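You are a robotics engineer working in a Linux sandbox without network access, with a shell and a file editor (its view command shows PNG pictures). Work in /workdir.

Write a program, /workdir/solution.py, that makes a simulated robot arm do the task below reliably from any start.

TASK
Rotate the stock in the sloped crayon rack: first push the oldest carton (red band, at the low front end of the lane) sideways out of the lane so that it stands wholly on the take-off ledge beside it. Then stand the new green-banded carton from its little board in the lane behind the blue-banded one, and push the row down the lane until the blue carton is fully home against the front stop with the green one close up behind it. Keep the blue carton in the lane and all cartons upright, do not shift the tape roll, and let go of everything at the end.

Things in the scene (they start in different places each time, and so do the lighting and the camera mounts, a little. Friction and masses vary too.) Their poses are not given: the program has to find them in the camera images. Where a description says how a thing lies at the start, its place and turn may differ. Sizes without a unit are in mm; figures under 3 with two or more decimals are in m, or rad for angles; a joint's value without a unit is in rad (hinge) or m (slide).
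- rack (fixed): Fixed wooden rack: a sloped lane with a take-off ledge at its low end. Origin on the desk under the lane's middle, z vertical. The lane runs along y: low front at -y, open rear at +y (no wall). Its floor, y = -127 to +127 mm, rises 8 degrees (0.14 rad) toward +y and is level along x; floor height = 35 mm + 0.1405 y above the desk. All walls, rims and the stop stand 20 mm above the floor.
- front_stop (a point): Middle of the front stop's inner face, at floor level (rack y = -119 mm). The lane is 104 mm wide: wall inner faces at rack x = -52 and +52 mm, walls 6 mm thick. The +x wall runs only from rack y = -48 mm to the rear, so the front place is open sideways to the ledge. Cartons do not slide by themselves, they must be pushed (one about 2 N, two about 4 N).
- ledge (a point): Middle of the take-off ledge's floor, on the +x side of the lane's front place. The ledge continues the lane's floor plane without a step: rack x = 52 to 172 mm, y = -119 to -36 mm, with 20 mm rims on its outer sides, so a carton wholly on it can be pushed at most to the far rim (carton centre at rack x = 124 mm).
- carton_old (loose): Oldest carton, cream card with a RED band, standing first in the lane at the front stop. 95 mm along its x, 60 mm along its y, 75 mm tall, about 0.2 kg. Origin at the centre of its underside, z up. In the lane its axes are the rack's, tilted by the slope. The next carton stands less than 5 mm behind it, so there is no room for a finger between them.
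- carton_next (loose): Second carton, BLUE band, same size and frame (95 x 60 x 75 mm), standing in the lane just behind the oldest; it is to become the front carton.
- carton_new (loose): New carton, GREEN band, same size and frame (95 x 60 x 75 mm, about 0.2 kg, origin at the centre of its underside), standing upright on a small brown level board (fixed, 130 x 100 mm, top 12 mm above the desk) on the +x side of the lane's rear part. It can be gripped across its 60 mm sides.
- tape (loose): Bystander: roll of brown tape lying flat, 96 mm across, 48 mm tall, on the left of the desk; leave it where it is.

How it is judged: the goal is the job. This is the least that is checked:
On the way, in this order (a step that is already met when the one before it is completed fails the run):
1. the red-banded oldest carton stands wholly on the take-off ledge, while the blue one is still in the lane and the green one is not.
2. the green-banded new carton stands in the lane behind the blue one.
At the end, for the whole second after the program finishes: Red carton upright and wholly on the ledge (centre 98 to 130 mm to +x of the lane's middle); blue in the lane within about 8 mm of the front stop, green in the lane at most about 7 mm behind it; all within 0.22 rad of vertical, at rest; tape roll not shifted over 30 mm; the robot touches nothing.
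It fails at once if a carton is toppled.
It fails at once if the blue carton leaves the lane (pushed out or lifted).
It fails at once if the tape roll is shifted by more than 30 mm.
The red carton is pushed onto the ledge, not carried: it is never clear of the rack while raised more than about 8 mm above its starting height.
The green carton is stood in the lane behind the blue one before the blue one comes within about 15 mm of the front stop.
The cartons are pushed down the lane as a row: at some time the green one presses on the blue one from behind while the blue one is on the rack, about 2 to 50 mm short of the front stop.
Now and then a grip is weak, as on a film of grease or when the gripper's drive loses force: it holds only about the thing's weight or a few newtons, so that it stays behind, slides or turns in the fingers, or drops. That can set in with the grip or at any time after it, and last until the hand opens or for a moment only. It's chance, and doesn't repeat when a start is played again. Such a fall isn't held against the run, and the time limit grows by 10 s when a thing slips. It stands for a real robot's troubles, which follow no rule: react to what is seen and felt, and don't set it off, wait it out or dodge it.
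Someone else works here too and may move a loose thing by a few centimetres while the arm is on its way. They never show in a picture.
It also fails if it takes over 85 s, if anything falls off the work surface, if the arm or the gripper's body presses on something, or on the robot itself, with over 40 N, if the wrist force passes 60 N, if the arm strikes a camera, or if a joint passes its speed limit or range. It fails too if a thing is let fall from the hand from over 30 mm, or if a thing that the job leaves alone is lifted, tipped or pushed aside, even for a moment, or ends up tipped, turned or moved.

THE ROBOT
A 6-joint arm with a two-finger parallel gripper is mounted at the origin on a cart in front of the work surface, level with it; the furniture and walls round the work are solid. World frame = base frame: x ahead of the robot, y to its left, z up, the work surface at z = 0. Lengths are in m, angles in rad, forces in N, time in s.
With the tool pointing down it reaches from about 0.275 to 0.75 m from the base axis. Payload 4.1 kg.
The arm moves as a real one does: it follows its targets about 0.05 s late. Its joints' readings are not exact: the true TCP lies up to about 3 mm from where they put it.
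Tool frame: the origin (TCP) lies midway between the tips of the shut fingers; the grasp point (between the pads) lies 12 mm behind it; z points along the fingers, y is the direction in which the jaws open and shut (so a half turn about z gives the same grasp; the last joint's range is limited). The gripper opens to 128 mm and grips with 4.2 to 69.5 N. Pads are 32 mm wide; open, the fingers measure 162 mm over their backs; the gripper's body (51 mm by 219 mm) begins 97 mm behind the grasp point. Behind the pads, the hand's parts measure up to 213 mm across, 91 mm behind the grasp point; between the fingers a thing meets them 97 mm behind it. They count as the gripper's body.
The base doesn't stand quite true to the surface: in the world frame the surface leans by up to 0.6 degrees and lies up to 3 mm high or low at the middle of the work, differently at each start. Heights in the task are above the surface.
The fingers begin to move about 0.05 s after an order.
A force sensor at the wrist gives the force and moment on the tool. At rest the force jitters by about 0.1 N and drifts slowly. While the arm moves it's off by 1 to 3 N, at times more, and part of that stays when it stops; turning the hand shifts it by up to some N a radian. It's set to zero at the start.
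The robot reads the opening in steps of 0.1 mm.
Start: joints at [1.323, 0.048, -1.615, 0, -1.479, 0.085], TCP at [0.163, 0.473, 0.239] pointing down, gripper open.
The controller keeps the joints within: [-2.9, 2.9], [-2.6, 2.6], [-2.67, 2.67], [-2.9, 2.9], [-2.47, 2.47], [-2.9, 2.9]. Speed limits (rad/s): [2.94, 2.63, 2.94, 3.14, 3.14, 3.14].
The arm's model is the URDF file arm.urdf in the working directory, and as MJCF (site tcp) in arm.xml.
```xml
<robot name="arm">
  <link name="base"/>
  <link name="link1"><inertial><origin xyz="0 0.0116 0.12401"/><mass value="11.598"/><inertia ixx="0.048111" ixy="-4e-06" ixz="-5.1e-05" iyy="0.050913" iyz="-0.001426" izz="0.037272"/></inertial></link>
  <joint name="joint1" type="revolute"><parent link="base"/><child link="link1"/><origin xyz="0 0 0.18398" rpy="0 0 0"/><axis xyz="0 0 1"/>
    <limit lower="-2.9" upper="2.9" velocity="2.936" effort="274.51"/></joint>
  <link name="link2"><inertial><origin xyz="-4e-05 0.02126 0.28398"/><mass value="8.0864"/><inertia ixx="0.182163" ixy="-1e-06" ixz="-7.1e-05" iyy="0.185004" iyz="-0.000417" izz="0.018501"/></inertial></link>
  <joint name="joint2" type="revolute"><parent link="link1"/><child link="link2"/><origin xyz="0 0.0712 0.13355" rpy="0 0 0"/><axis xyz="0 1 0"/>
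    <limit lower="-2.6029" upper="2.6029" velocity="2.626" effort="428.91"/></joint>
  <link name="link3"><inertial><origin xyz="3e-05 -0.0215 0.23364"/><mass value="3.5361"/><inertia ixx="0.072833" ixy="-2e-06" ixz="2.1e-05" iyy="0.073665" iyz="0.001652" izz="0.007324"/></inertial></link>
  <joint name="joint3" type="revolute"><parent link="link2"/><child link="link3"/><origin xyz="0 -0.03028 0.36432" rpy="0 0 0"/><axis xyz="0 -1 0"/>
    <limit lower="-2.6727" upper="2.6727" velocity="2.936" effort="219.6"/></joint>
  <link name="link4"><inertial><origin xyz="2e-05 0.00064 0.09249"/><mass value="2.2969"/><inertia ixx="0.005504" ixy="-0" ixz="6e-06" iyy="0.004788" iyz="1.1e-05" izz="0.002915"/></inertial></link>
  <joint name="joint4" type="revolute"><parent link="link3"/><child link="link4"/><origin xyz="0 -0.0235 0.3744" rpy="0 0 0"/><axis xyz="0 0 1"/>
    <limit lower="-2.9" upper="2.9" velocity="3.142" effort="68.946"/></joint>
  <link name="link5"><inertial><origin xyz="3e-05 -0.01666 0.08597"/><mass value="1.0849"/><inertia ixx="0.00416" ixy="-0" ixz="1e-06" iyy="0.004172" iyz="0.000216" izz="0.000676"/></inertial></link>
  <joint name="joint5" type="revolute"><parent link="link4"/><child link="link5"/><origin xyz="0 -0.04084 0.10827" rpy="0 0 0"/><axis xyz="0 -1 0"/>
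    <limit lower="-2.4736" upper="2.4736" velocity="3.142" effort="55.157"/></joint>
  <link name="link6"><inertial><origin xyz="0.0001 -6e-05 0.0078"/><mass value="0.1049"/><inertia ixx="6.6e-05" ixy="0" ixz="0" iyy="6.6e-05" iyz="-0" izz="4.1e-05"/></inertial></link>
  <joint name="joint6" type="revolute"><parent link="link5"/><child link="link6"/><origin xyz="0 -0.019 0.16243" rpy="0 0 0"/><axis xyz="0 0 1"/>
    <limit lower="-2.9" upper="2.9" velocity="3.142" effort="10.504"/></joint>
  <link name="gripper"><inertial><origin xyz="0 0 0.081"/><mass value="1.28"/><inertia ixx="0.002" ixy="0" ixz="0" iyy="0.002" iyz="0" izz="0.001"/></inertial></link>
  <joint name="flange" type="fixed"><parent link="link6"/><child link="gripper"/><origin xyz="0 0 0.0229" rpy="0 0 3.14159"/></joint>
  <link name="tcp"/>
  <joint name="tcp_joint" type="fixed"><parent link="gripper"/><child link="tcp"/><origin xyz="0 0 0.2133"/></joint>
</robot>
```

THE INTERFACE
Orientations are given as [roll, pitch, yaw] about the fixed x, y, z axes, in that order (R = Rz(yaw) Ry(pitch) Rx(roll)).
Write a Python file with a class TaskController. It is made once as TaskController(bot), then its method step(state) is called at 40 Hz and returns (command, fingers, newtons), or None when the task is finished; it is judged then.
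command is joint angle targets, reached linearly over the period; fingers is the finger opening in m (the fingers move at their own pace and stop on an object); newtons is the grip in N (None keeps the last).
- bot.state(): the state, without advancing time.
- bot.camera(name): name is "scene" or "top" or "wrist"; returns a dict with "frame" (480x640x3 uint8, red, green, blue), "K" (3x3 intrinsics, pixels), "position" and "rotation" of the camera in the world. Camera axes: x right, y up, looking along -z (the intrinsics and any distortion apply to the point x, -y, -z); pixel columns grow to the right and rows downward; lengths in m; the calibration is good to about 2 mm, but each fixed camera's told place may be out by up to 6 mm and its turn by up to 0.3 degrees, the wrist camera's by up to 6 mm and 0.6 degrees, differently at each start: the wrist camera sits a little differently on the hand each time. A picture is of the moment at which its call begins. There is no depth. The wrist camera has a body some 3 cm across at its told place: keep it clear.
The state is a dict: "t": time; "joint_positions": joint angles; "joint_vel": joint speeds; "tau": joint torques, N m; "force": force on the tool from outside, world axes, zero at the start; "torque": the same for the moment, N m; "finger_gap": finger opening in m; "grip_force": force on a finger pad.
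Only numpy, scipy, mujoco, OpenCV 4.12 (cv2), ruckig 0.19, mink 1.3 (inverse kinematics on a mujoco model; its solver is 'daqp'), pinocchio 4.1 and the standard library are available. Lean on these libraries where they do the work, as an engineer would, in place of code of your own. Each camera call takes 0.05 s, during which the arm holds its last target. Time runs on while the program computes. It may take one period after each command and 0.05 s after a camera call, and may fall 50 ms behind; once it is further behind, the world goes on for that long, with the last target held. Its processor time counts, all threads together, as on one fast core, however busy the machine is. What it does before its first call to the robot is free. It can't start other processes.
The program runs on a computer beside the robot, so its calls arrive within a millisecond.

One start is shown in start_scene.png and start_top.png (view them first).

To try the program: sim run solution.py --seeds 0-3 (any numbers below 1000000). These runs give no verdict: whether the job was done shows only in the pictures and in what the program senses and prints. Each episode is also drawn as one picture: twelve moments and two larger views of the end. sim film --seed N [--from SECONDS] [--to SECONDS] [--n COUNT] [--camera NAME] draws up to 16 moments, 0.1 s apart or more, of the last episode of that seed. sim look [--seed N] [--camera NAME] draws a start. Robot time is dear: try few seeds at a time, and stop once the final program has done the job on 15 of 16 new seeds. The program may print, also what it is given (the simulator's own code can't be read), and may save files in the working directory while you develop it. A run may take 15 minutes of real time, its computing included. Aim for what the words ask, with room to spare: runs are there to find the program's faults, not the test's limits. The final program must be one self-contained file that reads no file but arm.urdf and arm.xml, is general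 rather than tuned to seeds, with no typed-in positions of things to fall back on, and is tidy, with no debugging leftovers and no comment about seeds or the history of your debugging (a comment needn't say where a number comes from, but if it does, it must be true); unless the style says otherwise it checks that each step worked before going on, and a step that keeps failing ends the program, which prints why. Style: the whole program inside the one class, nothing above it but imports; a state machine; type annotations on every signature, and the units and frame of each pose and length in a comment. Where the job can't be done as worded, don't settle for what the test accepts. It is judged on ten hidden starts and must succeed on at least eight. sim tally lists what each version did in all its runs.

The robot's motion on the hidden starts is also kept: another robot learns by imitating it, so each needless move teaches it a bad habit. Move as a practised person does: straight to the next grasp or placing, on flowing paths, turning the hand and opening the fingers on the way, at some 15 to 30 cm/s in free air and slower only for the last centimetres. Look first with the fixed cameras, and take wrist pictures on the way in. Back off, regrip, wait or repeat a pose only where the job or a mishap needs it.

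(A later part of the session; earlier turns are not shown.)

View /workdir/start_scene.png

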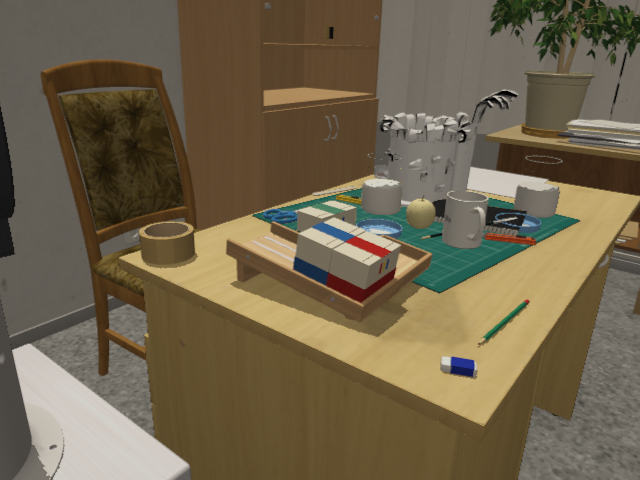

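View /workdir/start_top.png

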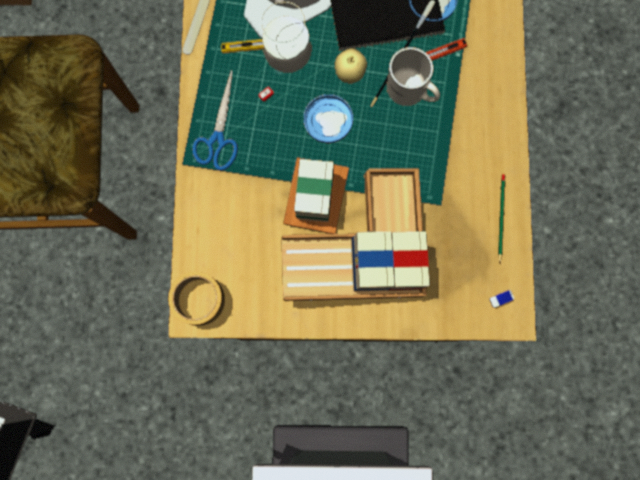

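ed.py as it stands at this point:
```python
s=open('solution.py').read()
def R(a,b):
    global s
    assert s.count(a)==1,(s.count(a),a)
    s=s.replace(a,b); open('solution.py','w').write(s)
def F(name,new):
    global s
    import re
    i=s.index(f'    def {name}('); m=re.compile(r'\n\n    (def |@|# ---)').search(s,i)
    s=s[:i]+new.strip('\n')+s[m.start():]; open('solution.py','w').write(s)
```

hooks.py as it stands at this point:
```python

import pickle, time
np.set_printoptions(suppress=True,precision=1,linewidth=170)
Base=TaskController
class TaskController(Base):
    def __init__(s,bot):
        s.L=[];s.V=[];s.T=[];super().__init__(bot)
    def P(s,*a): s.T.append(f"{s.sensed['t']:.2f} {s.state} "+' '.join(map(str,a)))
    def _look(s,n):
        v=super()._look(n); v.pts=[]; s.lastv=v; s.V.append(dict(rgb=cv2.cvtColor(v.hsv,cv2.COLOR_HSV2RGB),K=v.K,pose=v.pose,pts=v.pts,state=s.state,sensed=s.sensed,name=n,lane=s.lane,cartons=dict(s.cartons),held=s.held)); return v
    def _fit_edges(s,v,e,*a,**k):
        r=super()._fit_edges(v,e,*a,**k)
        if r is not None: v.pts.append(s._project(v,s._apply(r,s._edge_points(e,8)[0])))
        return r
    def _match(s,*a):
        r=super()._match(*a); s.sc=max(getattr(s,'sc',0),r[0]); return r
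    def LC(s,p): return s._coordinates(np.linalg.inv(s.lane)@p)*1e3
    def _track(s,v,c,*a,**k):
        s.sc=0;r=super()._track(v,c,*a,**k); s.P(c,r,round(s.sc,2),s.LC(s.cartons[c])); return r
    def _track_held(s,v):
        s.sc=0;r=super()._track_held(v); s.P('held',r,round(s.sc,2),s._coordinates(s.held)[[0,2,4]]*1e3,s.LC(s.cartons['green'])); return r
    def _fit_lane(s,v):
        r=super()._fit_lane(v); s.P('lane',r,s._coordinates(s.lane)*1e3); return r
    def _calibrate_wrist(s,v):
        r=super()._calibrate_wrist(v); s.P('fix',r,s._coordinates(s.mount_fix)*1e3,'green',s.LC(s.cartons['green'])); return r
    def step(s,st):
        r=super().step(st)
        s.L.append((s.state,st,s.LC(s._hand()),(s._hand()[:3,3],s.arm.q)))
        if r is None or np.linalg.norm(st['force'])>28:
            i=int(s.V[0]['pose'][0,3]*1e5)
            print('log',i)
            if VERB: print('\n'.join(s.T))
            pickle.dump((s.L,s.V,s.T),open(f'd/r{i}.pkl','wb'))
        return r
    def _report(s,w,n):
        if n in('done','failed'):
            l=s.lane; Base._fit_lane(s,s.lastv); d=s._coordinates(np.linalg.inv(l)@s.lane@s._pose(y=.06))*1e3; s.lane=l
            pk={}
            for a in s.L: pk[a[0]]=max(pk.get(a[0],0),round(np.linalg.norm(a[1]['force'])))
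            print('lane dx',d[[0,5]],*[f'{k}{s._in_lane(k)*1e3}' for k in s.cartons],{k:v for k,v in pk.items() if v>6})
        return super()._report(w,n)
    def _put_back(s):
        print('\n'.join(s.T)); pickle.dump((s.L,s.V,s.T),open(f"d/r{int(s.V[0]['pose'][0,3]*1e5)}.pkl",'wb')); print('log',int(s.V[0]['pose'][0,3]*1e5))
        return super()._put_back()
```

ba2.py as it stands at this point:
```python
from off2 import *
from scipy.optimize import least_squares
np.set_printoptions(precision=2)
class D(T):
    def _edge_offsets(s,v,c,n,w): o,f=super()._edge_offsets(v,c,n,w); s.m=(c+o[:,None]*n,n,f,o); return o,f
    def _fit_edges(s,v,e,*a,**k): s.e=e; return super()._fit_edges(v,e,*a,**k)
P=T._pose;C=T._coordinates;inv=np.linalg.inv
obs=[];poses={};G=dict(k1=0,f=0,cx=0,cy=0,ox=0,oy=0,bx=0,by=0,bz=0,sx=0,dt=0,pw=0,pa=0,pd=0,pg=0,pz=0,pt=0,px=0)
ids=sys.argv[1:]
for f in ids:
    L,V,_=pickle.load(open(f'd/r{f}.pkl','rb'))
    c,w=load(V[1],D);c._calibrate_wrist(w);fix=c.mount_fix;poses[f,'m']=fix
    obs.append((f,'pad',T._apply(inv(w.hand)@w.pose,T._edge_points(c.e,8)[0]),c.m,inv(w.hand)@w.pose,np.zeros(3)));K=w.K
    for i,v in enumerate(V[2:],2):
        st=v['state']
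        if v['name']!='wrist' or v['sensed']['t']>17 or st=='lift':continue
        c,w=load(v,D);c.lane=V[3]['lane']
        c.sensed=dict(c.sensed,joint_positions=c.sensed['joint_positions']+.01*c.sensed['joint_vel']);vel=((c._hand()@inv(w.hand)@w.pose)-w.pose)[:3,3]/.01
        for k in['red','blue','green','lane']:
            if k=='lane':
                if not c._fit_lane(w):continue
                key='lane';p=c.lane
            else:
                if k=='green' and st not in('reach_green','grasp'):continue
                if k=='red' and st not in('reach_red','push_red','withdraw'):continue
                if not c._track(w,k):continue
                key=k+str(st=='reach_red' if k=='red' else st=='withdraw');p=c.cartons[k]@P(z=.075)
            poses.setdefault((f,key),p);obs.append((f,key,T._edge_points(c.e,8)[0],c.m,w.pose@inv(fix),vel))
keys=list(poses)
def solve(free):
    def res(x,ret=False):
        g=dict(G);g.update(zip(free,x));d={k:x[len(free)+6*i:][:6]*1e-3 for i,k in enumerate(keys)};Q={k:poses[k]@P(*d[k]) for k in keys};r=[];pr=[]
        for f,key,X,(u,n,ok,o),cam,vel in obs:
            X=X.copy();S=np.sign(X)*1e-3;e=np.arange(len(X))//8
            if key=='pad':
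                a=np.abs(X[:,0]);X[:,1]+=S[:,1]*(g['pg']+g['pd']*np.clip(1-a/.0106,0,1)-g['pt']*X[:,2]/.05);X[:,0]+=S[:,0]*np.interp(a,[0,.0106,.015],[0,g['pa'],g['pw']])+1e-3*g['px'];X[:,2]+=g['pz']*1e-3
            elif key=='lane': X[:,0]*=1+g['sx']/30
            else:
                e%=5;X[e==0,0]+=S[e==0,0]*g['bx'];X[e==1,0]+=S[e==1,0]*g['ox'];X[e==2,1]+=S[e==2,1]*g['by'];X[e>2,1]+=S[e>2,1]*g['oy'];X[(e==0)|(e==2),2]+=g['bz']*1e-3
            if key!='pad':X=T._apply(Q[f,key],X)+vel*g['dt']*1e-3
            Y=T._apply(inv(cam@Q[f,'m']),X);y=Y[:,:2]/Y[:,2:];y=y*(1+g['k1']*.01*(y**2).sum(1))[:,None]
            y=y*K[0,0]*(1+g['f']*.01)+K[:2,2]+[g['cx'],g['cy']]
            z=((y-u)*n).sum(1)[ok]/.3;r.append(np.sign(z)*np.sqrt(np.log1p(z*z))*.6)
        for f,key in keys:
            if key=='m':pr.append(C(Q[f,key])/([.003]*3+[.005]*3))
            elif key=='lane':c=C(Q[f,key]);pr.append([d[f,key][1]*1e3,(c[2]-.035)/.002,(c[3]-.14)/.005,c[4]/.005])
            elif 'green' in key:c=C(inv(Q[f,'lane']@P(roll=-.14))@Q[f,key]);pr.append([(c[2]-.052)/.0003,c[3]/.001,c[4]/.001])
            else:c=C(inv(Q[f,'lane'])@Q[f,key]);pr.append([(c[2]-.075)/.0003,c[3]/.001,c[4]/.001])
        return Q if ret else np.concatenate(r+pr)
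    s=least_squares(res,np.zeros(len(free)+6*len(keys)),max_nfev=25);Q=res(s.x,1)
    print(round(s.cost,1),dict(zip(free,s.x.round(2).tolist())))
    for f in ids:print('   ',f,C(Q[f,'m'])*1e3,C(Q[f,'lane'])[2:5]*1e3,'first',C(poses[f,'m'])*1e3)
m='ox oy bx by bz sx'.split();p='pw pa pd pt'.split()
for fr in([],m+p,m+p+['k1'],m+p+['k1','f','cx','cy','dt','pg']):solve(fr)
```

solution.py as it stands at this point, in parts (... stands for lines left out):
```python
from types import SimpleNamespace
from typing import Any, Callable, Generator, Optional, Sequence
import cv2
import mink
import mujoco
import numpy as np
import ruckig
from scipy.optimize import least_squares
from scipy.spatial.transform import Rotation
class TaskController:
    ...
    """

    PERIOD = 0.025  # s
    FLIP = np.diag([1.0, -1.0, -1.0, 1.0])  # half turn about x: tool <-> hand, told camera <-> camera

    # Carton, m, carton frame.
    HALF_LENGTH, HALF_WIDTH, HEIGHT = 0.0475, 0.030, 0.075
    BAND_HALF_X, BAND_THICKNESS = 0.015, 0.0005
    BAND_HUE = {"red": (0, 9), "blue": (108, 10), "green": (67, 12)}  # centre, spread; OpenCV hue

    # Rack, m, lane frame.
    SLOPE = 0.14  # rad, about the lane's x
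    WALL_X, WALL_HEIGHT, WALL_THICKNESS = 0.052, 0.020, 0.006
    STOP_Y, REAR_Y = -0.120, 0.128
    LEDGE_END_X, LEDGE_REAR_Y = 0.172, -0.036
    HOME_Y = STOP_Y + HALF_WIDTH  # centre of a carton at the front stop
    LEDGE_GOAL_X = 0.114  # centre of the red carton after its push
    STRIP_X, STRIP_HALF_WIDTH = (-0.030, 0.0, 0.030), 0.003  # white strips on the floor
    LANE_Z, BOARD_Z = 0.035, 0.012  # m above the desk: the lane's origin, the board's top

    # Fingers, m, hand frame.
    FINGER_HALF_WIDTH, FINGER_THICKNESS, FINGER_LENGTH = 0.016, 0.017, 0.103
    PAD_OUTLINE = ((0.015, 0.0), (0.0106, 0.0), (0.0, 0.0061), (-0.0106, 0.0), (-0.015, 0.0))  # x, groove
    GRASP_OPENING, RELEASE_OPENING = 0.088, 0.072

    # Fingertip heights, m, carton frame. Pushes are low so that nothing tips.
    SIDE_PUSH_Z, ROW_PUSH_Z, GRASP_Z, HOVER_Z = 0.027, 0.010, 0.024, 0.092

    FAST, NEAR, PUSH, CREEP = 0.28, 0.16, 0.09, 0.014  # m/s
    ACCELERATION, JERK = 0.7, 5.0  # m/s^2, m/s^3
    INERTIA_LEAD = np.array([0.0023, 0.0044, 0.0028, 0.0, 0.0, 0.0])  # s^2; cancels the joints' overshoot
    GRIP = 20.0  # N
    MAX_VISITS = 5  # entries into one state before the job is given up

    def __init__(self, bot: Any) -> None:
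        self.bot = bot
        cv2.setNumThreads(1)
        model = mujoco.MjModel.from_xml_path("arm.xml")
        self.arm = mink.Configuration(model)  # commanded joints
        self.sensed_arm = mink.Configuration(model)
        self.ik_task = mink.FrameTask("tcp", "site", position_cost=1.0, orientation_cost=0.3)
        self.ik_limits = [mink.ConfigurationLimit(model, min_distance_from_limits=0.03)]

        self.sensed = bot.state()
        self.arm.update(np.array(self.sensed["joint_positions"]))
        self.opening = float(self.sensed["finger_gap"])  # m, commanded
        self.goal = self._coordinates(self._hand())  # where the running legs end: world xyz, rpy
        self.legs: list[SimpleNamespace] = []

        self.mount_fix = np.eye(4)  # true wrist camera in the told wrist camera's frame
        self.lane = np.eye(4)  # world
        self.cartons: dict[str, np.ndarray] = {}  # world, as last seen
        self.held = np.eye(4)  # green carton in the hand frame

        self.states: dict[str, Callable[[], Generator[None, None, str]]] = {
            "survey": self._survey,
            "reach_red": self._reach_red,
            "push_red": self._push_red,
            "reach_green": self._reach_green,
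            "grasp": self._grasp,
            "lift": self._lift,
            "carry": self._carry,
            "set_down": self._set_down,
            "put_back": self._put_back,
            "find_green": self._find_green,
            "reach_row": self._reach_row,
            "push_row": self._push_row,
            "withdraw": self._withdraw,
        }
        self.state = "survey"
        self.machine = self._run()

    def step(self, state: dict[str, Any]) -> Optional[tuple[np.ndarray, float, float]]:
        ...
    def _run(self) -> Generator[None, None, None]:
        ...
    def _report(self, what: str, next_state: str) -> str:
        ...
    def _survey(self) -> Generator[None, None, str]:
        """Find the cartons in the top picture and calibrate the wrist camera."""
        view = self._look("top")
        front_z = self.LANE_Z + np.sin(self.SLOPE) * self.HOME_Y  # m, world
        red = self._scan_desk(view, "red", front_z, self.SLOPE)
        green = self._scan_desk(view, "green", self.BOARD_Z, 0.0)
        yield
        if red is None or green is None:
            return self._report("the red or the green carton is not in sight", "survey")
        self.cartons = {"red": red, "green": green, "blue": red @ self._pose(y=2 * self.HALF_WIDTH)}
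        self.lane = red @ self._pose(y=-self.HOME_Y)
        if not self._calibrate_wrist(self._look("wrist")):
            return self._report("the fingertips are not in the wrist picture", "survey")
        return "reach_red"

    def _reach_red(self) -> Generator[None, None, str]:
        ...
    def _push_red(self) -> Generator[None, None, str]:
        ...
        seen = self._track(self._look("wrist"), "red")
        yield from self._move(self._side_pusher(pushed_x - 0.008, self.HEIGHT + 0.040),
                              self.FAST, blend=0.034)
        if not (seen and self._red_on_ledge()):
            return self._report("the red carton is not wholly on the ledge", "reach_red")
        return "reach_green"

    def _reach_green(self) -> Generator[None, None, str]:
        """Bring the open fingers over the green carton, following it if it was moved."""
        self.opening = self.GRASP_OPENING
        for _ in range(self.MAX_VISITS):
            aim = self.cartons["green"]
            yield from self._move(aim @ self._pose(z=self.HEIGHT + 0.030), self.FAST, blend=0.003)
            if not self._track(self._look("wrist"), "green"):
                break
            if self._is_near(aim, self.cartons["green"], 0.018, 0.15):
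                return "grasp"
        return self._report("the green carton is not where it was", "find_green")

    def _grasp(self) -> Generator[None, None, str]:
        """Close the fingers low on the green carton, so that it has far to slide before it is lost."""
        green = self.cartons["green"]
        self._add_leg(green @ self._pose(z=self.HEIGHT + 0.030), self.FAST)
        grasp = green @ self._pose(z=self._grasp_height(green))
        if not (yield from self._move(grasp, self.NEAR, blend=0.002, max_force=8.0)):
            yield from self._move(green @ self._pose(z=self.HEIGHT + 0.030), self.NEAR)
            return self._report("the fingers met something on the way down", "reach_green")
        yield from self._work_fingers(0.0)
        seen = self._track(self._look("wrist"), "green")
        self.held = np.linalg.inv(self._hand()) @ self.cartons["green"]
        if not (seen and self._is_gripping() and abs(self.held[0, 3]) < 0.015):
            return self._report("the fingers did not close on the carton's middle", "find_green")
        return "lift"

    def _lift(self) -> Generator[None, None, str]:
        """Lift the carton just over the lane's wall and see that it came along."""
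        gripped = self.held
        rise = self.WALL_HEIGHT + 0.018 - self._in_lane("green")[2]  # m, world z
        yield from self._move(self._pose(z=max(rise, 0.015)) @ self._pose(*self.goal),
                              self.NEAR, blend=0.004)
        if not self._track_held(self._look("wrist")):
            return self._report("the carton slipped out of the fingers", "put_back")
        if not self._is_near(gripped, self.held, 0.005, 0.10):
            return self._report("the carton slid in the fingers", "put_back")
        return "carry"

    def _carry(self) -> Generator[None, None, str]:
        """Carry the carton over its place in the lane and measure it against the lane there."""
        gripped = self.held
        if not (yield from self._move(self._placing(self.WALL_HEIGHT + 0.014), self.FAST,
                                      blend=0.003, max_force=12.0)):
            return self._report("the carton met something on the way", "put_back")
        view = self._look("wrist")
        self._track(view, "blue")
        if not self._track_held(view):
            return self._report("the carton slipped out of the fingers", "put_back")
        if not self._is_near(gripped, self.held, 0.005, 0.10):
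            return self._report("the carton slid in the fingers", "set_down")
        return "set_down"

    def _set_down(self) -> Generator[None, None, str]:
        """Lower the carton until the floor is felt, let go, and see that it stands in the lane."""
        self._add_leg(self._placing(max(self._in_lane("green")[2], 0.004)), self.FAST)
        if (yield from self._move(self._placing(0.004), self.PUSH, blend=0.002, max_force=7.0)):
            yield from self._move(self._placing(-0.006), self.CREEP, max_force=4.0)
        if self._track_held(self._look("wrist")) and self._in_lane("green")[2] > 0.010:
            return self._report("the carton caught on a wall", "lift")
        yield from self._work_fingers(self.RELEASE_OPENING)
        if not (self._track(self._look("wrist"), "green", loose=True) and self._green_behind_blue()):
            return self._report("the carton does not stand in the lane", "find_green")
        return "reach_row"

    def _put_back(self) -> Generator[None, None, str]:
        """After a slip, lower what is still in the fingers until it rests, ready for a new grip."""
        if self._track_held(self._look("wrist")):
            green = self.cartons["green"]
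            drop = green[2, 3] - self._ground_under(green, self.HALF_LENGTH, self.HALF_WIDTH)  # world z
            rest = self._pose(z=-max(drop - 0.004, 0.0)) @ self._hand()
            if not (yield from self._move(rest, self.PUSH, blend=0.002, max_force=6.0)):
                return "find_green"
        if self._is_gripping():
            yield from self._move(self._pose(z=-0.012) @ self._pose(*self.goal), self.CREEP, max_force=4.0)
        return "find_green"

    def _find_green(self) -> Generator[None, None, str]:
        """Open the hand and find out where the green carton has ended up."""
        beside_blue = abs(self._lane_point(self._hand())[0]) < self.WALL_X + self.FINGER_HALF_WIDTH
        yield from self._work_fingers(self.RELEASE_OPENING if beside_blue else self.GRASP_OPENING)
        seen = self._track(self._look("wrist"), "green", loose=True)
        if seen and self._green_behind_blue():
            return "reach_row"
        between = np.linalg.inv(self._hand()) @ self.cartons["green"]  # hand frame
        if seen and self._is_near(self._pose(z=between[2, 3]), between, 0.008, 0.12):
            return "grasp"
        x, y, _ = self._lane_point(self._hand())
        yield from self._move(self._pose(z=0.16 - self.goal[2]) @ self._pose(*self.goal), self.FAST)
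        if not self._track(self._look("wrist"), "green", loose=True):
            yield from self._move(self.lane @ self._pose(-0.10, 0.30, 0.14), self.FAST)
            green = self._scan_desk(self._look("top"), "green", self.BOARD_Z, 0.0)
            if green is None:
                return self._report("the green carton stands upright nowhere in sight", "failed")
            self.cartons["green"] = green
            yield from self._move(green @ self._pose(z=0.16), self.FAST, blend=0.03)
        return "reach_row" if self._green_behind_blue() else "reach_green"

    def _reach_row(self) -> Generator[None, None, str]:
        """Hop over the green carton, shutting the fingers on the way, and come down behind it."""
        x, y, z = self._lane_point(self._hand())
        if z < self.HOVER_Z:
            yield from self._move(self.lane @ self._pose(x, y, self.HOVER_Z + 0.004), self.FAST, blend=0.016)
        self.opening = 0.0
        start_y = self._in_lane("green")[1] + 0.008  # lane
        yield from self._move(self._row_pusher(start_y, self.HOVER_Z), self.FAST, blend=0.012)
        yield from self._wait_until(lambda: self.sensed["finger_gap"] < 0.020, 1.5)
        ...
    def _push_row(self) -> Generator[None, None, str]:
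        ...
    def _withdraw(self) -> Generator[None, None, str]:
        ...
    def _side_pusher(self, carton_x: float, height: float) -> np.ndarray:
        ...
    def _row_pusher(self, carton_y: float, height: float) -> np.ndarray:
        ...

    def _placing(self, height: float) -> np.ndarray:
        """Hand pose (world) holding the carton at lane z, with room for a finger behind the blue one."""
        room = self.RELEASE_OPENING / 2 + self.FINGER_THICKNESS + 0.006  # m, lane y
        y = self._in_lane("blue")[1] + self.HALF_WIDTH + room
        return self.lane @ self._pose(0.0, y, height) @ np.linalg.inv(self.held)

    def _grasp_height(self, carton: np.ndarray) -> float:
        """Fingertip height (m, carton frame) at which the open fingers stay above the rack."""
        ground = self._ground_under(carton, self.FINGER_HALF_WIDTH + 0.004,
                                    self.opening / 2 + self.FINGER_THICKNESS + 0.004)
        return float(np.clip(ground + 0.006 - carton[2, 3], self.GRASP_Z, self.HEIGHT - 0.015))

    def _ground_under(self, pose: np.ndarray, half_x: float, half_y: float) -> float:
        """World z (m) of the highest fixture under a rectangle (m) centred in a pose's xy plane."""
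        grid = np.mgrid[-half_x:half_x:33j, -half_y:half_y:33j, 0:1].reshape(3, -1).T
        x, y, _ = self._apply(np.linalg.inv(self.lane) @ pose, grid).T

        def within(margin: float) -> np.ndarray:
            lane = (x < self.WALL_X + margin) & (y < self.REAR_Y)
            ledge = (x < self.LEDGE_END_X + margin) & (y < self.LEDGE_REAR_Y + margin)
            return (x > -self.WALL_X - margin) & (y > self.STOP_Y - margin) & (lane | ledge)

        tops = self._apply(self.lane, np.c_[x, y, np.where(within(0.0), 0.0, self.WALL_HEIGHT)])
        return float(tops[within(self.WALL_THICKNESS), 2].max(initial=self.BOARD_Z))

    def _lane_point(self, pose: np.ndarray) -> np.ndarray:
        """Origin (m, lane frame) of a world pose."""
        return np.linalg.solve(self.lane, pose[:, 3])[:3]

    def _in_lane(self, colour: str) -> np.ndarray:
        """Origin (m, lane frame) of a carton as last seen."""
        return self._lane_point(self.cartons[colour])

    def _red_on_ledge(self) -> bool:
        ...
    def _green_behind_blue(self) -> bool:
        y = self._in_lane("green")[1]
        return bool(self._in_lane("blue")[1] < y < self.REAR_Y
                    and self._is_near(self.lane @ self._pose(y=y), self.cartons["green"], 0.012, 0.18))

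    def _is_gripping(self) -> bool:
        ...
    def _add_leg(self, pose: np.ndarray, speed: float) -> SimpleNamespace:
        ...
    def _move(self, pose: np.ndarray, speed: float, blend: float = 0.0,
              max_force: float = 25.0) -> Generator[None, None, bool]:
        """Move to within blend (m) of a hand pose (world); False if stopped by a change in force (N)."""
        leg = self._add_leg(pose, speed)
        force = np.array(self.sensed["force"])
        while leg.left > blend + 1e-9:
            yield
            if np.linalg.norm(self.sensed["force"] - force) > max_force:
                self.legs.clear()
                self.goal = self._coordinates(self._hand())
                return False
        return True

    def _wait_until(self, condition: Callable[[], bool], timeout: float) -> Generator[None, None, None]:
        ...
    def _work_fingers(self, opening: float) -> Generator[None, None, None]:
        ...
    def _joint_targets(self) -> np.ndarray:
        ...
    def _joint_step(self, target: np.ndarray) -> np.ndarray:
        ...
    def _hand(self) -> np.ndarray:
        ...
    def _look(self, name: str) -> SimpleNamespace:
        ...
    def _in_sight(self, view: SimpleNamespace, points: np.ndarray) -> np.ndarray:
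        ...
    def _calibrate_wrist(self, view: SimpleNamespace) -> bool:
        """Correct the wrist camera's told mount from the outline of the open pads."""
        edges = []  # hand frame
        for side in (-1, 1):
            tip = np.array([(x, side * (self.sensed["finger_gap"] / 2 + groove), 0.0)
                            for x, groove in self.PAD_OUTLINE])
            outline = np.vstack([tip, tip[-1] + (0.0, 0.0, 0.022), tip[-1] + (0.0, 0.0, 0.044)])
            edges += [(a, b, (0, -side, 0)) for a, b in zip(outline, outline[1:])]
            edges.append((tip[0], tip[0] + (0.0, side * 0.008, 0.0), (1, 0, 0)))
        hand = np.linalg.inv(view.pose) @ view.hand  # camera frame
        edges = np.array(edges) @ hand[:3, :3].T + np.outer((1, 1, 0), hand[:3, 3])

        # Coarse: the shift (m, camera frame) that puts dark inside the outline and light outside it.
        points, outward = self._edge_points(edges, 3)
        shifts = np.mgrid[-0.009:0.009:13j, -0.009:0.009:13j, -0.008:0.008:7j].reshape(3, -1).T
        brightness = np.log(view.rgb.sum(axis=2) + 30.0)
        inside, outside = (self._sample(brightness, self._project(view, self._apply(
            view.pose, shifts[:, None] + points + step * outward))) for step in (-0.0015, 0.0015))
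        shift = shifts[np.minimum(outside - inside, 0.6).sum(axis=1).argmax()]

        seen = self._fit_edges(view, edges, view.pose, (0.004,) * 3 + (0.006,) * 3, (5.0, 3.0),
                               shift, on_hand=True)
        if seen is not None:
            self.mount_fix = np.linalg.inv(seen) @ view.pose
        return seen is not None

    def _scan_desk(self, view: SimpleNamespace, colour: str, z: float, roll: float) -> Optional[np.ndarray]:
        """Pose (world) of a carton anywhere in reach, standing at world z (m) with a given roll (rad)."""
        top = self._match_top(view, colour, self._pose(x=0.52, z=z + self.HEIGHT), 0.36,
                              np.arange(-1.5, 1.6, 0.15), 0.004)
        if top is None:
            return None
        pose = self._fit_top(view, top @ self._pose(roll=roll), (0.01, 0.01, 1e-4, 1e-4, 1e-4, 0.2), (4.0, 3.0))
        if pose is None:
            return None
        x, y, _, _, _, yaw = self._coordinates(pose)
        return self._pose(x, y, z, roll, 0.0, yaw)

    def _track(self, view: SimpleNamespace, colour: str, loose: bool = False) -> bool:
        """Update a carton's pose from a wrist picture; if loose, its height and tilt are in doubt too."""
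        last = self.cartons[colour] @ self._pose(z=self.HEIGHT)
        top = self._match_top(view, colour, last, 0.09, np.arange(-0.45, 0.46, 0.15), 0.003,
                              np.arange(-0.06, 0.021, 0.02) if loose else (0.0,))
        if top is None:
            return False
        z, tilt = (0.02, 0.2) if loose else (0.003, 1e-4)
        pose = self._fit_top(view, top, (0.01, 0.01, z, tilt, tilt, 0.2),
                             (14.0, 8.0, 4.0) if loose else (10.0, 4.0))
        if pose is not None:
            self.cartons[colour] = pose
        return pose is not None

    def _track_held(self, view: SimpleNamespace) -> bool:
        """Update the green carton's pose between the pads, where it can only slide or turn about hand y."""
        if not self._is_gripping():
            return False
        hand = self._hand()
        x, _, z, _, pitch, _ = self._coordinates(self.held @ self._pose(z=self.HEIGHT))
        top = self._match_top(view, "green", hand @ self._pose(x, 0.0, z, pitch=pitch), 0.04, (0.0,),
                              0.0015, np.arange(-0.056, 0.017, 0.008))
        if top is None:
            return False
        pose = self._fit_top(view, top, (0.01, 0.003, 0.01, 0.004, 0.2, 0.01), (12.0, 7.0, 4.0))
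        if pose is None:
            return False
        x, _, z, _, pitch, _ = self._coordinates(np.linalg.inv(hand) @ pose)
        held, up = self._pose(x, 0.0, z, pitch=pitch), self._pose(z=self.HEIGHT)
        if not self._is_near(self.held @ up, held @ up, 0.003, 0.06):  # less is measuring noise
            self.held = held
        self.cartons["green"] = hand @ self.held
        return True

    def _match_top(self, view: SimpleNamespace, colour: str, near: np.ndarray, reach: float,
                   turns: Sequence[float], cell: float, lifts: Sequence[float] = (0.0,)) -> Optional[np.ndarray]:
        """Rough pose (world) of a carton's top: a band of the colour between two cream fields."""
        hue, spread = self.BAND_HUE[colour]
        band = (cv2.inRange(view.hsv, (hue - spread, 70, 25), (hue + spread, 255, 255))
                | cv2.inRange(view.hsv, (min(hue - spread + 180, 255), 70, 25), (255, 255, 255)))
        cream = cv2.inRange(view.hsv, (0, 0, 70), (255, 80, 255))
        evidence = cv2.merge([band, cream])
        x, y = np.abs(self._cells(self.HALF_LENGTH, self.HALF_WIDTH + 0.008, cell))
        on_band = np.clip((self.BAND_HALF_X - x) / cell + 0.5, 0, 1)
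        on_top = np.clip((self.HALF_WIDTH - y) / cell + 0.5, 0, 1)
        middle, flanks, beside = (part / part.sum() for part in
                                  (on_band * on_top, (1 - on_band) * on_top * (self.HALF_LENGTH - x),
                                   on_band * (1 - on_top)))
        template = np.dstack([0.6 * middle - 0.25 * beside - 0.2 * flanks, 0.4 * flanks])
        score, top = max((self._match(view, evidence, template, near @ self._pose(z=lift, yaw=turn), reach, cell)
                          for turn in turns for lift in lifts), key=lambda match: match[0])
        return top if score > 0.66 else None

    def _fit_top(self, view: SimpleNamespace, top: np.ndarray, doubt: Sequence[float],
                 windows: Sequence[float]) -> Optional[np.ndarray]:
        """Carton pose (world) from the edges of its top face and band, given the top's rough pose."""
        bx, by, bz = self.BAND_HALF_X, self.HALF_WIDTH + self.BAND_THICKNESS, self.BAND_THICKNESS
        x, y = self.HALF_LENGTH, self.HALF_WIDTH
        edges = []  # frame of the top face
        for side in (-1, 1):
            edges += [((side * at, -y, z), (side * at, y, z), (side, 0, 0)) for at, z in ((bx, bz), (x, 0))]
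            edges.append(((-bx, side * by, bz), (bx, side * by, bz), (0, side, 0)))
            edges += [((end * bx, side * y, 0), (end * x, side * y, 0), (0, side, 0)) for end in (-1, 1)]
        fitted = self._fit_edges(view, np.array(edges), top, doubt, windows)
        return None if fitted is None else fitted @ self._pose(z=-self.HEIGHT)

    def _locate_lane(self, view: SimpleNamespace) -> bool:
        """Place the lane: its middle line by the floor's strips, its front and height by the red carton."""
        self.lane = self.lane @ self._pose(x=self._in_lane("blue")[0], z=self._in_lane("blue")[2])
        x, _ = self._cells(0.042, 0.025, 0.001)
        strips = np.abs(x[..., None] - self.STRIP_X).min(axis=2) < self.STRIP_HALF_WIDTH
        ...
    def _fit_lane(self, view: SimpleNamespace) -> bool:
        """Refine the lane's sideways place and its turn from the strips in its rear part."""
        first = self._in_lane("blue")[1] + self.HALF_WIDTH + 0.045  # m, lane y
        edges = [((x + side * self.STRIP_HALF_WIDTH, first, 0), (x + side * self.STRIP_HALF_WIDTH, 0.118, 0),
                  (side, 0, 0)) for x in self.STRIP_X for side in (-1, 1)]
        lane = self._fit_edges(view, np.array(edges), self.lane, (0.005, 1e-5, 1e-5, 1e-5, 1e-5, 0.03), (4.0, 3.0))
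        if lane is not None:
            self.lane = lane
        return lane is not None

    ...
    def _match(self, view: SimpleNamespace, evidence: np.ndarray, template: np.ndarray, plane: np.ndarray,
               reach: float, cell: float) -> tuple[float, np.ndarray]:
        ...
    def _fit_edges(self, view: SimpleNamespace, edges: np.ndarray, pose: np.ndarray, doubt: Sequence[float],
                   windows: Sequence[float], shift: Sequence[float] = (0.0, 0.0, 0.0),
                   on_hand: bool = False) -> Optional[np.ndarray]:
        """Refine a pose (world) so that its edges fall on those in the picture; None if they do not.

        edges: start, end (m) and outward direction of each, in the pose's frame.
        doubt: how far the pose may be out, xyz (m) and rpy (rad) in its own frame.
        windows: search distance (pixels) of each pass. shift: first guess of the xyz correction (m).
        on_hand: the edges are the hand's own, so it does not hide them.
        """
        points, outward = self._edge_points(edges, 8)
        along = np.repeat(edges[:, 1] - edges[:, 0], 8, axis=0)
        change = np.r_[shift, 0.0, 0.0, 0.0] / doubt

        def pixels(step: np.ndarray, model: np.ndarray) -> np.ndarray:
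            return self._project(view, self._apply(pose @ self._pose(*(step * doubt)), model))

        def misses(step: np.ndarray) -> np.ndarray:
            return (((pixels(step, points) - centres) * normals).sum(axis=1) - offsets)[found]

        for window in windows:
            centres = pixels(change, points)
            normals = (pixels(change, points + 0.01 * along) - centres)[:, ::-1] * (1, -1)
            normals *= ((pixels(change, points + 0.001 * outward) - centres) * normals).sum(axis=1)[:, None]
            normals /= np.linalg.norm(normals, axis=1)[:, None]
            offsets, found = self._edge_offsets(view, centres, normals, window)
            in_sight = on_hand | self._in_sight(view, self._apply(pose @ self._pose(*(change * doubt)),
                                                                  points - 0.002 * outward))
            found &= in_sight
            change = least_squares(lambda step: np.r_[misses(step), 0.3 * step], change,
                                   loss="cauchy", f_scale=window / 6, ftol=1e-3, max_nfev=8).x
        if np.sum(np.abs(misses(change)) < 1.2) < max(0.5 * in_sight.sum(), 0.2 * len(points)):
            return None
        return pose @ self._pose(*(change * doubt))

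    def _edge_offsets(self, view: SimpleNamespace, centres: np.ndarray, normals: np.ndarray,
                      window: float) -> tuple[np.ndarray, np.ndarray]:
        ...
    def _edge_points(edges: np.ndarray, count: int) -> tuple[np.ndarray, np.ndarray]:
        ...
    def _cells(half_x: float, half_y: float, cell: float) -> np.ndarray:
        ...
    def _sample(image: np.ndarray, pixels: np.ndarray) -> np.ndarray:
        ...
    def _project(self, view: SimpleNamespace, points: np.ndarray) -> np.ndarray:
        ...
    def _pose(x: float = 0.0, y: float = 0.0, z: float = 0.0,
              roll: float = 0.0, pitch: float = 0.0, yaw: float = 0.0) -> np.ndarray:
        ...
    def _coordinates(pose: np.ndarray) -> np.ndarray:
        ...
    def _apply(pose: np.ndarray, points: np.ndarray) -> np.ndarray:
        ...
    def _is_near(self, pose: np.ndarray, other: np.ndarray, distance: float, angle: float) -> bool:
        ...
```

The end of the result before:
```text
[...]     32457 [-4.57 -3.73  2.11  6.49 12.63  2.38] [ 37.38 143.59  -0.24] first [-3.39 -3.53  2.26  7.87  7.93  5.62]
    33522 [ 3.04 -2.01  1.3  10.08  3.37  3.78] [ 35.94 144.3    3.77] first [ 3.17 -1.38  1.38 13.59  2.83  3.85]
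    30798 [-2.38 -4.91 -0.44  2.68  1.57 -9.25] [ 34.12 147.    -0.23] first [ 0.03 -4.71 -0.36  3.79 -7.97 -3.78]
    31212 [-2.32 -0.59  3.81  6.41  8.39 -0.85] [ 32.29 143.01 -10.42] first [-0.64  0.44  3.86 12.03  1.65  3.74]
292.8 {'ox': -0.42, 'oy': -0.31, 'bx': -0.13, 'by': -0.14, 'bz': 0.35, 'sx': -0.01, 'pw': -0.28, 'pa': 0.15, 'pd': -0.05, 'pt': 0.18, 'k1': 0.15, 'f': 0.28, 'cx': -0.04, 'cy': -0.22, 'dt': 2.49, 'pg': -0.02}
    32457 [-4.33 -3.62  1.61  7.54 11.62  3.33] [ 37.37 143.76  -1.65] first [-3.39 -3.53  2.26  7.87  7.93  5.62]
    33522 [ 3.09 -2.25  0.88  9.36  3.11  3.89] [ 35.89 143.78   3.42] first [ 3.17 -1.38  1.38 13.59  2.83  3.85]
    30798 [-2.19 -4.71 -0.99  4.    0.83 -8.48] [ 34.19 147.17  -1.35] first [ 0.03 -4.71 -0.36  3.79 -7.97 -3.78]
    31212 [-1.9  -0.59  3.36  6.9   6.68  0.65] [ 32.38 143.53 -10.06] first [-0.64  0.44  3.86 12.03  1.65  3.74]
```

```bash
cd /workdir; python3 - <<'E'
from ed import *
R("""    BAND_HALF_X, BAND_THICKNESS = 0.015, 0.0005
    BAND_HUE = {"red": (0, 9), "blue": (108, 10), "green": (67, 12)}""","""    TOP_CORNER = (0.0471, 0.0297)  # x, y of the top face, inside its rounded edges
    BAND_CORNER = (0.0149, 0.03035, 0.0009)  # x, y of the band on top, and its height above that face
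    BAND_HUE = {"red": (0, 9), "blue": (111, 13), "green": (58, 20)}""")
R("PAD_OUTLINE = ((0.015, 0.0), (0.0106, 0.0), (0.0, 0.0061), (-0.0106, 0.0), (-0.015, 0.0))  # x, groove\n",
  "PAD_OUTLINE = ((0.0147, 0.0), (0.0108, 0.0), (0.0, 0.0061), (-0.0108, 0.0), (-0.0147, 0.0))  # x, groove\n    RAIL_X, RAIL_Z = 0.0255, 0.132  # line where the body's grey rail meets its black cover\n")
R("""        hand = np.linalg.inv(view.pose) @ view.hand""","""        edges += [((self.RAIL_X, y, self.RAIL_Z), (self.RAIL_X, y + 0.05, self.RAIL_Z), (0, 0, -1))
                  for y in (-0.05, 0.0)]
        hand = np.linalg.inv(view.pose) @ view.hand""")
R("inside the outline and light outside it.\n        points, outward = self._edge_points(edges, 3)","inside the pads' outline and light outside.\n        points, outward = self._edge_points(edges[:-2], 3)")
R("""        seen = self._fit_edges(view, edges, view.pose, (0.004,) * 3 + (0.006,) * 3, (5.0, 3.0),
                               shift, on_hand=True)
        if seen is not None:
            self.mount_fix = np.linalg.inv(seen) @ view.pose
        return seen is not None""","""        share, seen = self._fit_edges(view, edges, view.pose, (0.003,) * 3 + (0.004,) * 3, (14.0, 5.0, 3.0),
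                                      shift, on_hand=True)
        if share > self.MIN_SHARE:
            self.mount_fix = np.linalg.inv(seen) @ view.pose
        return share > self.MIN_SHARE""")
R("    MAX_VISITS = 5","    MIN_SHARE, SURE_SHARE = 0.55, 0.75  # shares of a model's edge points that must fit a picture\n    MAX_VISITS = 5")
F('_scan_desk','''
    def _scan_desk(self, view: SimpleNamespace, colour: str, z: float, roll: float) -> Optional[np.ndarray]:
        """Pose (world) of a carton anywhere in reach, standing at world z (m) with a given roll (rad)."""
        top = self._match_top(view, colour, self._pose(x=0.52, z=z + self.HEIGHT), 0.36,
                              np.arange(-1.5, 1.6, 0.15), 0.004)
        if top is None:
            return None
        share, pose = self._fit_top(view, top @ self._pose(roll=roll), (0.01, 0.01, 1e-4, 1e-4, 1e-4, 0.2),
                                    (4.0, 3.0))
        x, y, _, _, _, yaw = self._coordinates(pose)
        return self._pose(x, y, z, roll, 0.0, yaw) if share > self.MIN_SHARE else None
''')
F('_track','''
    def _track(self, view: SimpleNamespace, colour: str) -> bool:
        """Update the pose of a carton that may have been shifted or turned on what it stands on."""
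        return self._search(view, colour, [self.cartons[colour]], np.arange(-0.45, 0.46, 0.15),
                            (0.01, 0.01, 0.003, 1e-4, 1e-4, 0.2))

    def _track_fallen(self, view: SimpleNamespace) -> bool:
        """Update the green carton's pose when its height and tilt are in doubt too."""
        x, y, _, _, _, yaw = self._coordinates(self.cartons["green"])
        guesses = [self._pose(x, y, self.BOARD_Z + rise, 0.0, pitch, yaw)
                   for pitch in (0.0, -0.3, 0.3, 0.6) for rise in (0.0, 0.025, 0.050)]
        return self._search(view, "green", guesses, np.arange(-0.6, 0.61, 0.2), (0.02, 0.02, 0.02, 0.2, 0.2, 0.2))
''')
F('_track_held','''
    def _track_held(self, view: SimpleNamespace) -> bool:
        """Update the green carton's pose between the pads, where it can only slide or turn about hand y."""
        guesses = [view.hand @ self._pose(z=-slide, pitch=pitch) @ self.held
                   for pitch in (0.0, -0.3, 0.3) for slide in (0.0, 0.015, 0.030, 0.045)]
        if not (self._is_gripping()
                and self._search(view, "green", guesses, (0.0,), (0.01, 0.003, 0.01, 0.004, 0.2, 0.01))):
            return False
        held, up = np.linalg.inv(view.hand) @ self.cartons["green"], self._pose(z=self.HEIGHT)
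        if not self._is_near(self.held @ up, held @ up, 0.003, 0.05):  # less is measuring noise
            x, _, z, _, pitch, _ = self._coordinates(held)
            self.held = self._pose(x, 0.0, z, pitch=pitch)
        self.cartons["green"] = view.hand @ self.held
        return True

    def _search(self, view: SimpleNamespace, colour: str, guesses: Sequence[np.ndarray],
                turns: Sequence[float], doubt: Sequence[float]) -> bool:
        """Look for a carton around guessed poses (world), turned (rad) as given, and keep the best fit."""
        best = self.MIN_SHARE
        for guess in guesses:
            top = self._match_top(view, colour, guess @ self._pose(z=self.HEIGHT), 0.09, turns, 0.003)
            if top is not None:
                share, pose = self._fit_top(view, top, doubt, (12.0, 7.0, 4.0))
                if share > best:
                    best, self.cartons[colour] = share, pose
            if best > self.SURE_SHARE:
                break
        return best > self.MIN_SHARE
''')
F('_match_top','''
    def _match_top(self, view: SimpleNamespace, colour: str, near: np.ndarray, reach: float,
                   turns: Sequence[float], cell: float) -> Optional[np.ndarray]:
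        """Rough pose (world) of a carton's top, within reach (m) of a pose: a band between cream fields."""
        hue, spread = self.BAND_HUE[colour]
        band = (cv2.inRange(view.hsv, (hue - spread, 42, 20), (hue + spread, 255, 255))
                | cv2.inRange(view.hsv, (min(hue - spread + 180, 255), 42, 20), (255, 255, 255)))
        cream = cv2.inRange(view.hsv, (0, 0, 60), (255, 92, 255)) & ~band
        x, y = np.abs(self._cells(self.HALF_LENGTH, self.HALF_WIDTH + 0.008, cell))
        on_band = np.clip((self.BAND_CORNER[0] - x) / cell + 0.5, 0, 1)
        on_top = np.clip((self.HALF_WIDTH - y) / cell + 0.5, 0, 1)
        parts = on_band * on_top, (1 - on_band) * on_top * (self.HALF_LENGTH - x), on_band * (1 - on_top)
        middle, flanks, beside = (part / part.sum() for part in parts)
        evidence = cv2.merge([band, cream])
        template = np.dstack([0.6 * middle - 0.25 * beside - 0.2 * flanks, 0.4 * flanks])
        score, top = max((self._match(view, evidence, template, near @ self._pose(yaw=turn), reach, cell)
                          for turn in turns), key=lambda match: match[0])
        return top if score > 0.5 else None
''')
F('_fit_top','''
    def _fit_top(self, view: SimpleNamespace, top: np.ndarray, doubt: Sequence[float],
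                 windows: Sequence[float]) -> tuple[float, np.ndarray]:
        """Fit the top face and its band from their rough pose (world): share that fits, carton pose (world)."""
        (x, y), (bx, by, bz) = self.TOP_CORNER, self.BAND_CORNER
        edges = []  # m, frame of the top face
        for side in (-1, 1):
            edges += [((side * at, -y, z), (side * at, y, z), (side, 0, 0)) for at, z in ((bx, bz), (x, 0))]
            edges.append(((-bx, side * by, bz), (bx, side * by, bz), (0, side, 0)))
            edges += [((end * bx, side * y, 0), (end * x, side * y, 0), (0, side, 0)) for end in (-1, 1)]
        share, top = self._fit_edges(view, np.array(edges), top, doubt, windows)
        return share, top @ self._pose(z=-self.HEIGHT)
''')
R("""        lane = self._fit_edges(view, np.array(edges), self.lane, (0.005, 1e-5, 1e-5, 1e-5, 1e-5, 0.03), (4.0, 3.0))
        if lane is not None:
            self.lane = lane
        return lane is not None""","""        share, lane = self._fit_edges(view, np.array(edges), self.lane, (0.005, 1e-5, 1e-5, 1e-5, 1e-5, 0.03),
                                      (4.0, 3.0))
        if share > self.MIN_SHARE:
            self.lane = lane
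        return share > self.MIN_SHARE""")
R("on_hand: bool = False) -> Optional[np.ndarray]","on_hand: bool = False) -> tuple[float, np.ndarray]")
R("so that its edges fall on those in the picture; None if they do not.","so that its edges fall on the picture's: the share that do, and the pose.")
R("""        if np.sum(np.abs(misses(change)) < 1.2) < max(0.5 * in_sight.sum(), 0.2 * len(points)):
            return None
        return pose""","""        share = np.sum(np.abs(misses(change)) < 1.2) / max(in_sight.sum(), 0.5 * len(points))
        return float(share), pose""")
# motion + recoveries
R("""                self.goal = self._coordinates(self._hand())
                return False""","""                self.goal = self._coordinates(self._hand())
                for _ in range(4):  # brake before anything else is done
                    yield
                return False""")
F('_reach_green','''
    def _reach_green(self) -> Generator[None, None, str]:
        """Bring the open fingers over the green carton, following it if it was moved."""
        self.opening = self.OPENINGS[0]
        aim = self.cartons["green"]
        yield from self._move(aim @ self._pose(z=self.APPROACH_Z), self.FAST, blend=0.003)
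        if not self._track(self._look("wrist"), "green"):
            return self._report("the green carton is not in sight", "find_green")
        if not self._is_near(aim, self.cartons["green"], 0.018, 0.15):
            return self._report("the green carton has been moved", "reach_green")
        self._add_leg(self.cartons["green"] @ self._pose(z=self.APPROACH_Z), self.FAST)
        return "grasp"
''')
F('_grasp','''
    def _grasp(self) -> Generator[None, None, str]:
        """Close the fingers low on the green carton, so that it has far to slide before it is lost."""
        green = self.cartons["green"]
        self.opening = min(self.OPENINGS, key=lambda opening: self._grasp_height(green, opening))
        height = self._grasp_height(green, self.opening)  # m, carton z
        if height > self.HEIGHT - 0.012:
            return self._report("there is no room for the fingers beside the green carton", "failed")
        if not (yield from self._move(green @ self._pose(z=height), self.NEAR, blend=0.002, max_force=8.0)):
            yield from self._move(green @ self._pose(z=self.APPROACH_Z), self.NEAR)
            return self._report("the fingers met something on the way down", "find_green")
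        yield from self._work_fingers(0.0)
        seen = self._track(self._look("wrist"), "green")
        self.held = np.linalg.inv(self._hand()) @ self.cartons["green"]
        if not (seen and self._is_gripping() and abs(self.held[0, 3]) < 0.015):
            return self._report("the fingers did not close on the carton's middle", "find_green")
        return "lift"
''')
F('_carry','''
    def _carry(self) -> Generator[None, None, str]:
        """Carry the carton over its place in the lane and see how it sits in the fingers there."""
        gripped = self.held
        if not (yield from self._move(self._placing(self.WALL_HEIGHT + 0.014), self.FAST,
                                      blend=0.003, max_force=10.0)):
            return self._report("the carton met something on the way", "put_back")
        view = self._look("wrist")
        if not self._track_held(view):
            return self._report("the carton slipped out of the fingers", "put_back")
        self._track(view, "blue")
        if not self._is_near(gripped, self.held, 0.005, 0.10):
            return self._report("the carton slid in the fingers", "set_down")
        return "set_down"
''')
F('_set_down','''
    def _set_down(self) -> Generator[None, None, str]:
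        """Lower the carton until the floor is felt, let go, and see that it stands in the lane."""
        gripped = self.held
        self._add_leg(self._placing(max(self._in_lane("green")[2], 0.004)), self.FAST)
        if (yield from self._move(self._placing(0.004), self.LOWER, blend=0.001, max_force=7.0)):
            yield from self._move(self._placing(-0.006), self.CREEP, max_force=4.0)
        if self._track_held(self._look("wrist")) and self._in_lane("green")[2] > 0.008:
            # The end that caught is tipped up, which tells which way the lane lies.
            tipped = self._coordinates(np.linalg.inv(gripped) @ self.held)[4]  # rad, about hand y
            self.lane = self.lane @ self._pose(x=0.003 * np.sign(tipped))
            return self._report("the carton caught on a wall", "carry")
        yield from self._work_fingers(self.RELEASE_OPENING)
        self.cartons["green"] = self.lane @ self._pose(*self._in_lane("green")[:2])
        if not (self._track(self._look("wrist"), "green") and self._green_behind_blue()):
            return self._report("the carton does not stand in the lane", "find_green")
        return "reach_row"
''')
F('_put_back','''
    def _put_back(self) -> Generator[None, None, str]:
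        """After a slip, lower what is still in the fingers until it rests, ready for a new grip."""
        if self._is_gripping():
            green = self._hand() @ self.held
            drop = green[2, 3] - self._ground_under(green, self.HALF_LENGTH, self.HALF_WIDTH)  # m, world z
            near = self._pose(z=-max(drop - 0.004, 0.0)) @ self._hand()
            if (yield from self._move(near, self.LOWER, blend=0.001, max_force=6.0)):
                yield from self._move(self._pose(z=-0.008) @ near, self.CREEP, max_force=4.0)
        return "find_green"
''')
F('_find_green','''
    def _find_green(self) -> Generator[None, None, str]:
        """Open the hand and find the green carton: from here, from higher up, or with the top camera."""
        beside_blue = abs(self._lane_point(self._hand())[0]) < self.WALL_X + self.FINGER_HALF_WIDTH
        yield from self._work_fingers(self.RELEASE_OPENING if beside_blue else self.OPENINGS[0])
        seen = self._track_fallen(self._look("wrist"))
        below = np.linalg.inv(self._hand()) @ self.cartons["green"]  # hand frame
        if seen and self._green_behind_blue():
            return "reach_row"
        if seen and self._is_near(self._pose(z=below[2, 3]), below, 0.008, 0.12):
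            self._add_leg(self.cartons["green"] @ self._pose(z=-below[2, 3]), self.NEAR)
            return "grasp"
        yield from self._move(self._pose(z=self.SEARCH_Z - self.goal[2]) @ self._pose(*self.goal),
                              self.FAST, blend=0.003)
        if not (self._track_fallen(self._look("wrist")) or seen):
            aside = self.lane @ self._pose(-0.10, 0.30, 0.12)  # out of the top camera's way
            yield from self._move(aside, self.FAST)
            green = self._scan_desk(self._look("top"), "green", self.BOARD_Z, 0.0)
            if green is None:
                return self._report("the green carton stands upright nowhere in sight", "failed")
            self.cartons["green"] = green
            yield from self._move(green @ self._pose(z=self.SEARCH_Z - self.BOARD_Z), self.FAST)
            return "find_green"
        return "reach_row" if self._green_behind_blue() else "reach_green"
''')
F('_grasp_height','''
    def _grasp_height(self, carton: np.ndarray, opening: float) -> float:
        """Fingertip height (m, carton frame) at which fingers with this opening (m) clear all else."""
        ground = self._ground_under(carton @ self._pose(z=self.GRASP_Z), self.FINGER_HALF_WIDTH + 0.004,
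                                    opening / 2 + self.FINGER_THICKNESS + 0.003)
        return max(ground + 0.006 - carton[2, 3], self.GRASP_Z)
''')
F('_ground_under','''
    def _ground_under(self, pose: np.ndarray, half_x: float, half_y: float) -> float:
        """World z (m) of the highest thing, the green carton aside, under a rectangle (m) about a pose."""
        grid = np.mgrid[-half_x:half_x:33j, -half_y:half_y:33j, 0:1].reshape(3, -1).T
        x, y, _ = self._apply(np.linalg.inv(self.lane) @ pose, grid).T  # m, lane

        def within(margin: float) -> np.ndarray:
            lane = (x < self.WALL_X + margin) & (y < self.REAR_Y)
            ledge = (x < self.LEDGE_END_X + margin) & (y < self.LEDGE_REAR_Y + margin)
            return (x > -self.WALL_X - margin) & (y > self.STOP_Y - margin) & (lane | ledge)

        z = np.where(within(0.0), 0.0, self.WALL_HEIGHT)
        for at_x, at_y, _ in map(self._in_lane, ("red", "blue")):
            z[(np.abs(x - at_x) < self.HALF_LENGTH) & (np.abs(y - at_y) < self.HALF_WIDTH)] = self.HEIGHT
        tops = self._apply(self.lane, np.c_[x, y, z])
        return float(tops[within(self.WALL_THICKNESS), 2].max(initial=self.BOARD_Z))
''')
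R("    GRASP_OPENING, RELEASE_OPENING = 0.088, 0.072","    OPENINGS = (0.088, 0.078, 0.068)  # for grasping: the widest that there is room for\n    RELEASE_OPENING = 0.072")
R("HOVER_Z = 0.027, 0.010, 0.024, 0.092\n","HOVER_Z, APPROACH_Z = 0.028, 0.010, 0.024, 0.092, 0.103\n    SEARCH_Z = 0.17  # m, world: fingertip height when looking for a dropped carton\n")
R("FAST, NEAR, PUSH, CREEP = 0.28, 0.16, 0.09,","FAST, NEAR, PUSH, LOWER, CREEP = 0.28, 0.16, 0.09, 0.06,")
R('self.cartons["green"], 0.012, 0.18)','self.cartons["green"], 0.009, 0.15)')
E
sed -i 's/if r is not None: v.pts.append(s._project(v,s._apply(r,/s.sh=round(r[0],2)\n        if r[0]>.55: v.pts.append(s._project(v,s._apply(r[1],/; s/round(s.sc,2)/round(s.sc,2),s.sh/' hooks.py
cat >> hooks.py <<'E'
    def _track_fallen(s,v):
        s.sc=0;r=super()._track_fallen(v); s.P('fallen',r,round(s.sc,2),s.sh,s.LC(s.cartons['green'])); return r
E
sed -i "s/        print('.n'.join(s.T)); pickle.dump/        pickle.dump/" hooks.py
python3 - <<'E'
s=open('/workdir/ba2.py').read()
s=s.replace("X[:,2]+=g['pz']*1e-3","X[-16:,2]+=g['pz']*1e-3").replace("([],m+p,m+p+['k1'],m+p+['k1','f','cx','cy','dt','pg'])","(['pz'],m+['pz'])").replace("    def _fit_edges(s,v,e","    def _fit_edges(s,v,e")
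open('/workdir/ba2.py','w').write(s)
E
OMP_NUM_THREADS=1 python3 ba2.py 32457 33522 30798 31212
```

```text
384.4 {'pz': -0.17}
    32457 [-3.63 -5.31  2.42 -1.24  8.32  2.42] [ 37.35 144.72  -0.48] first [-2.55 -4.97  2.35  0.43  4.08  5.44]
    33522 [  3.44  -6.33   2.14 -11.25   1.76   3.89] [ 35.51 140.95   3.12] first [  5.    -6.13   2.12 -10.15  -5.09   4.96]
    30798 [ -5.14  -7.6    0.06 -10.75  13.67 -10.52] [ 34.31 147.77   0.77] first [-2.92 -7.35  0.02 -9.63  4.92 -5.35]
    31212 [ -1.05  -5.63   4.71 -19.49   2.69  -0.89] [ 32.48 143.07 -11.41] first [  0.77  -5.06   4.8  -15.94  -4.47   4.34]
379.3 {'ox': -0.08, 'oy': -0.01, 'bx': -0.05, 'by': -0.05, 'bz': 0.01, 'sx': -0.03, 'pz': -0.08}
    32457 [-3.71 -5.2   2.42 -0.71  8.73  2.66] [ 37.48 143.62  -0.3 ] first [-2.55 -4.97  2.35  0.43  4.08  5.44]
    33522 [  3.73  -6.23   2.12 -10.72   0.49   3.94] [ 35.79 140.85   3.47] first [  5.    -6.13   2.12 -10.15  -5.09   4.96]
    30798 [ -5.21  -7.47   0.04 -10.12  13.99 -10.56] [ 34.44 146.87   0.81] first [-2.92 -7.35  0.02 -9.63  4.92 -5.35]
    31212 [ -1.06  -5.48   4.69 -18.73   2.74  -0.8 ] [ 32.68 142.9  -11.05] first [  0.77  -5.06   4.8  -15.94  -4.47   4.34]
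```

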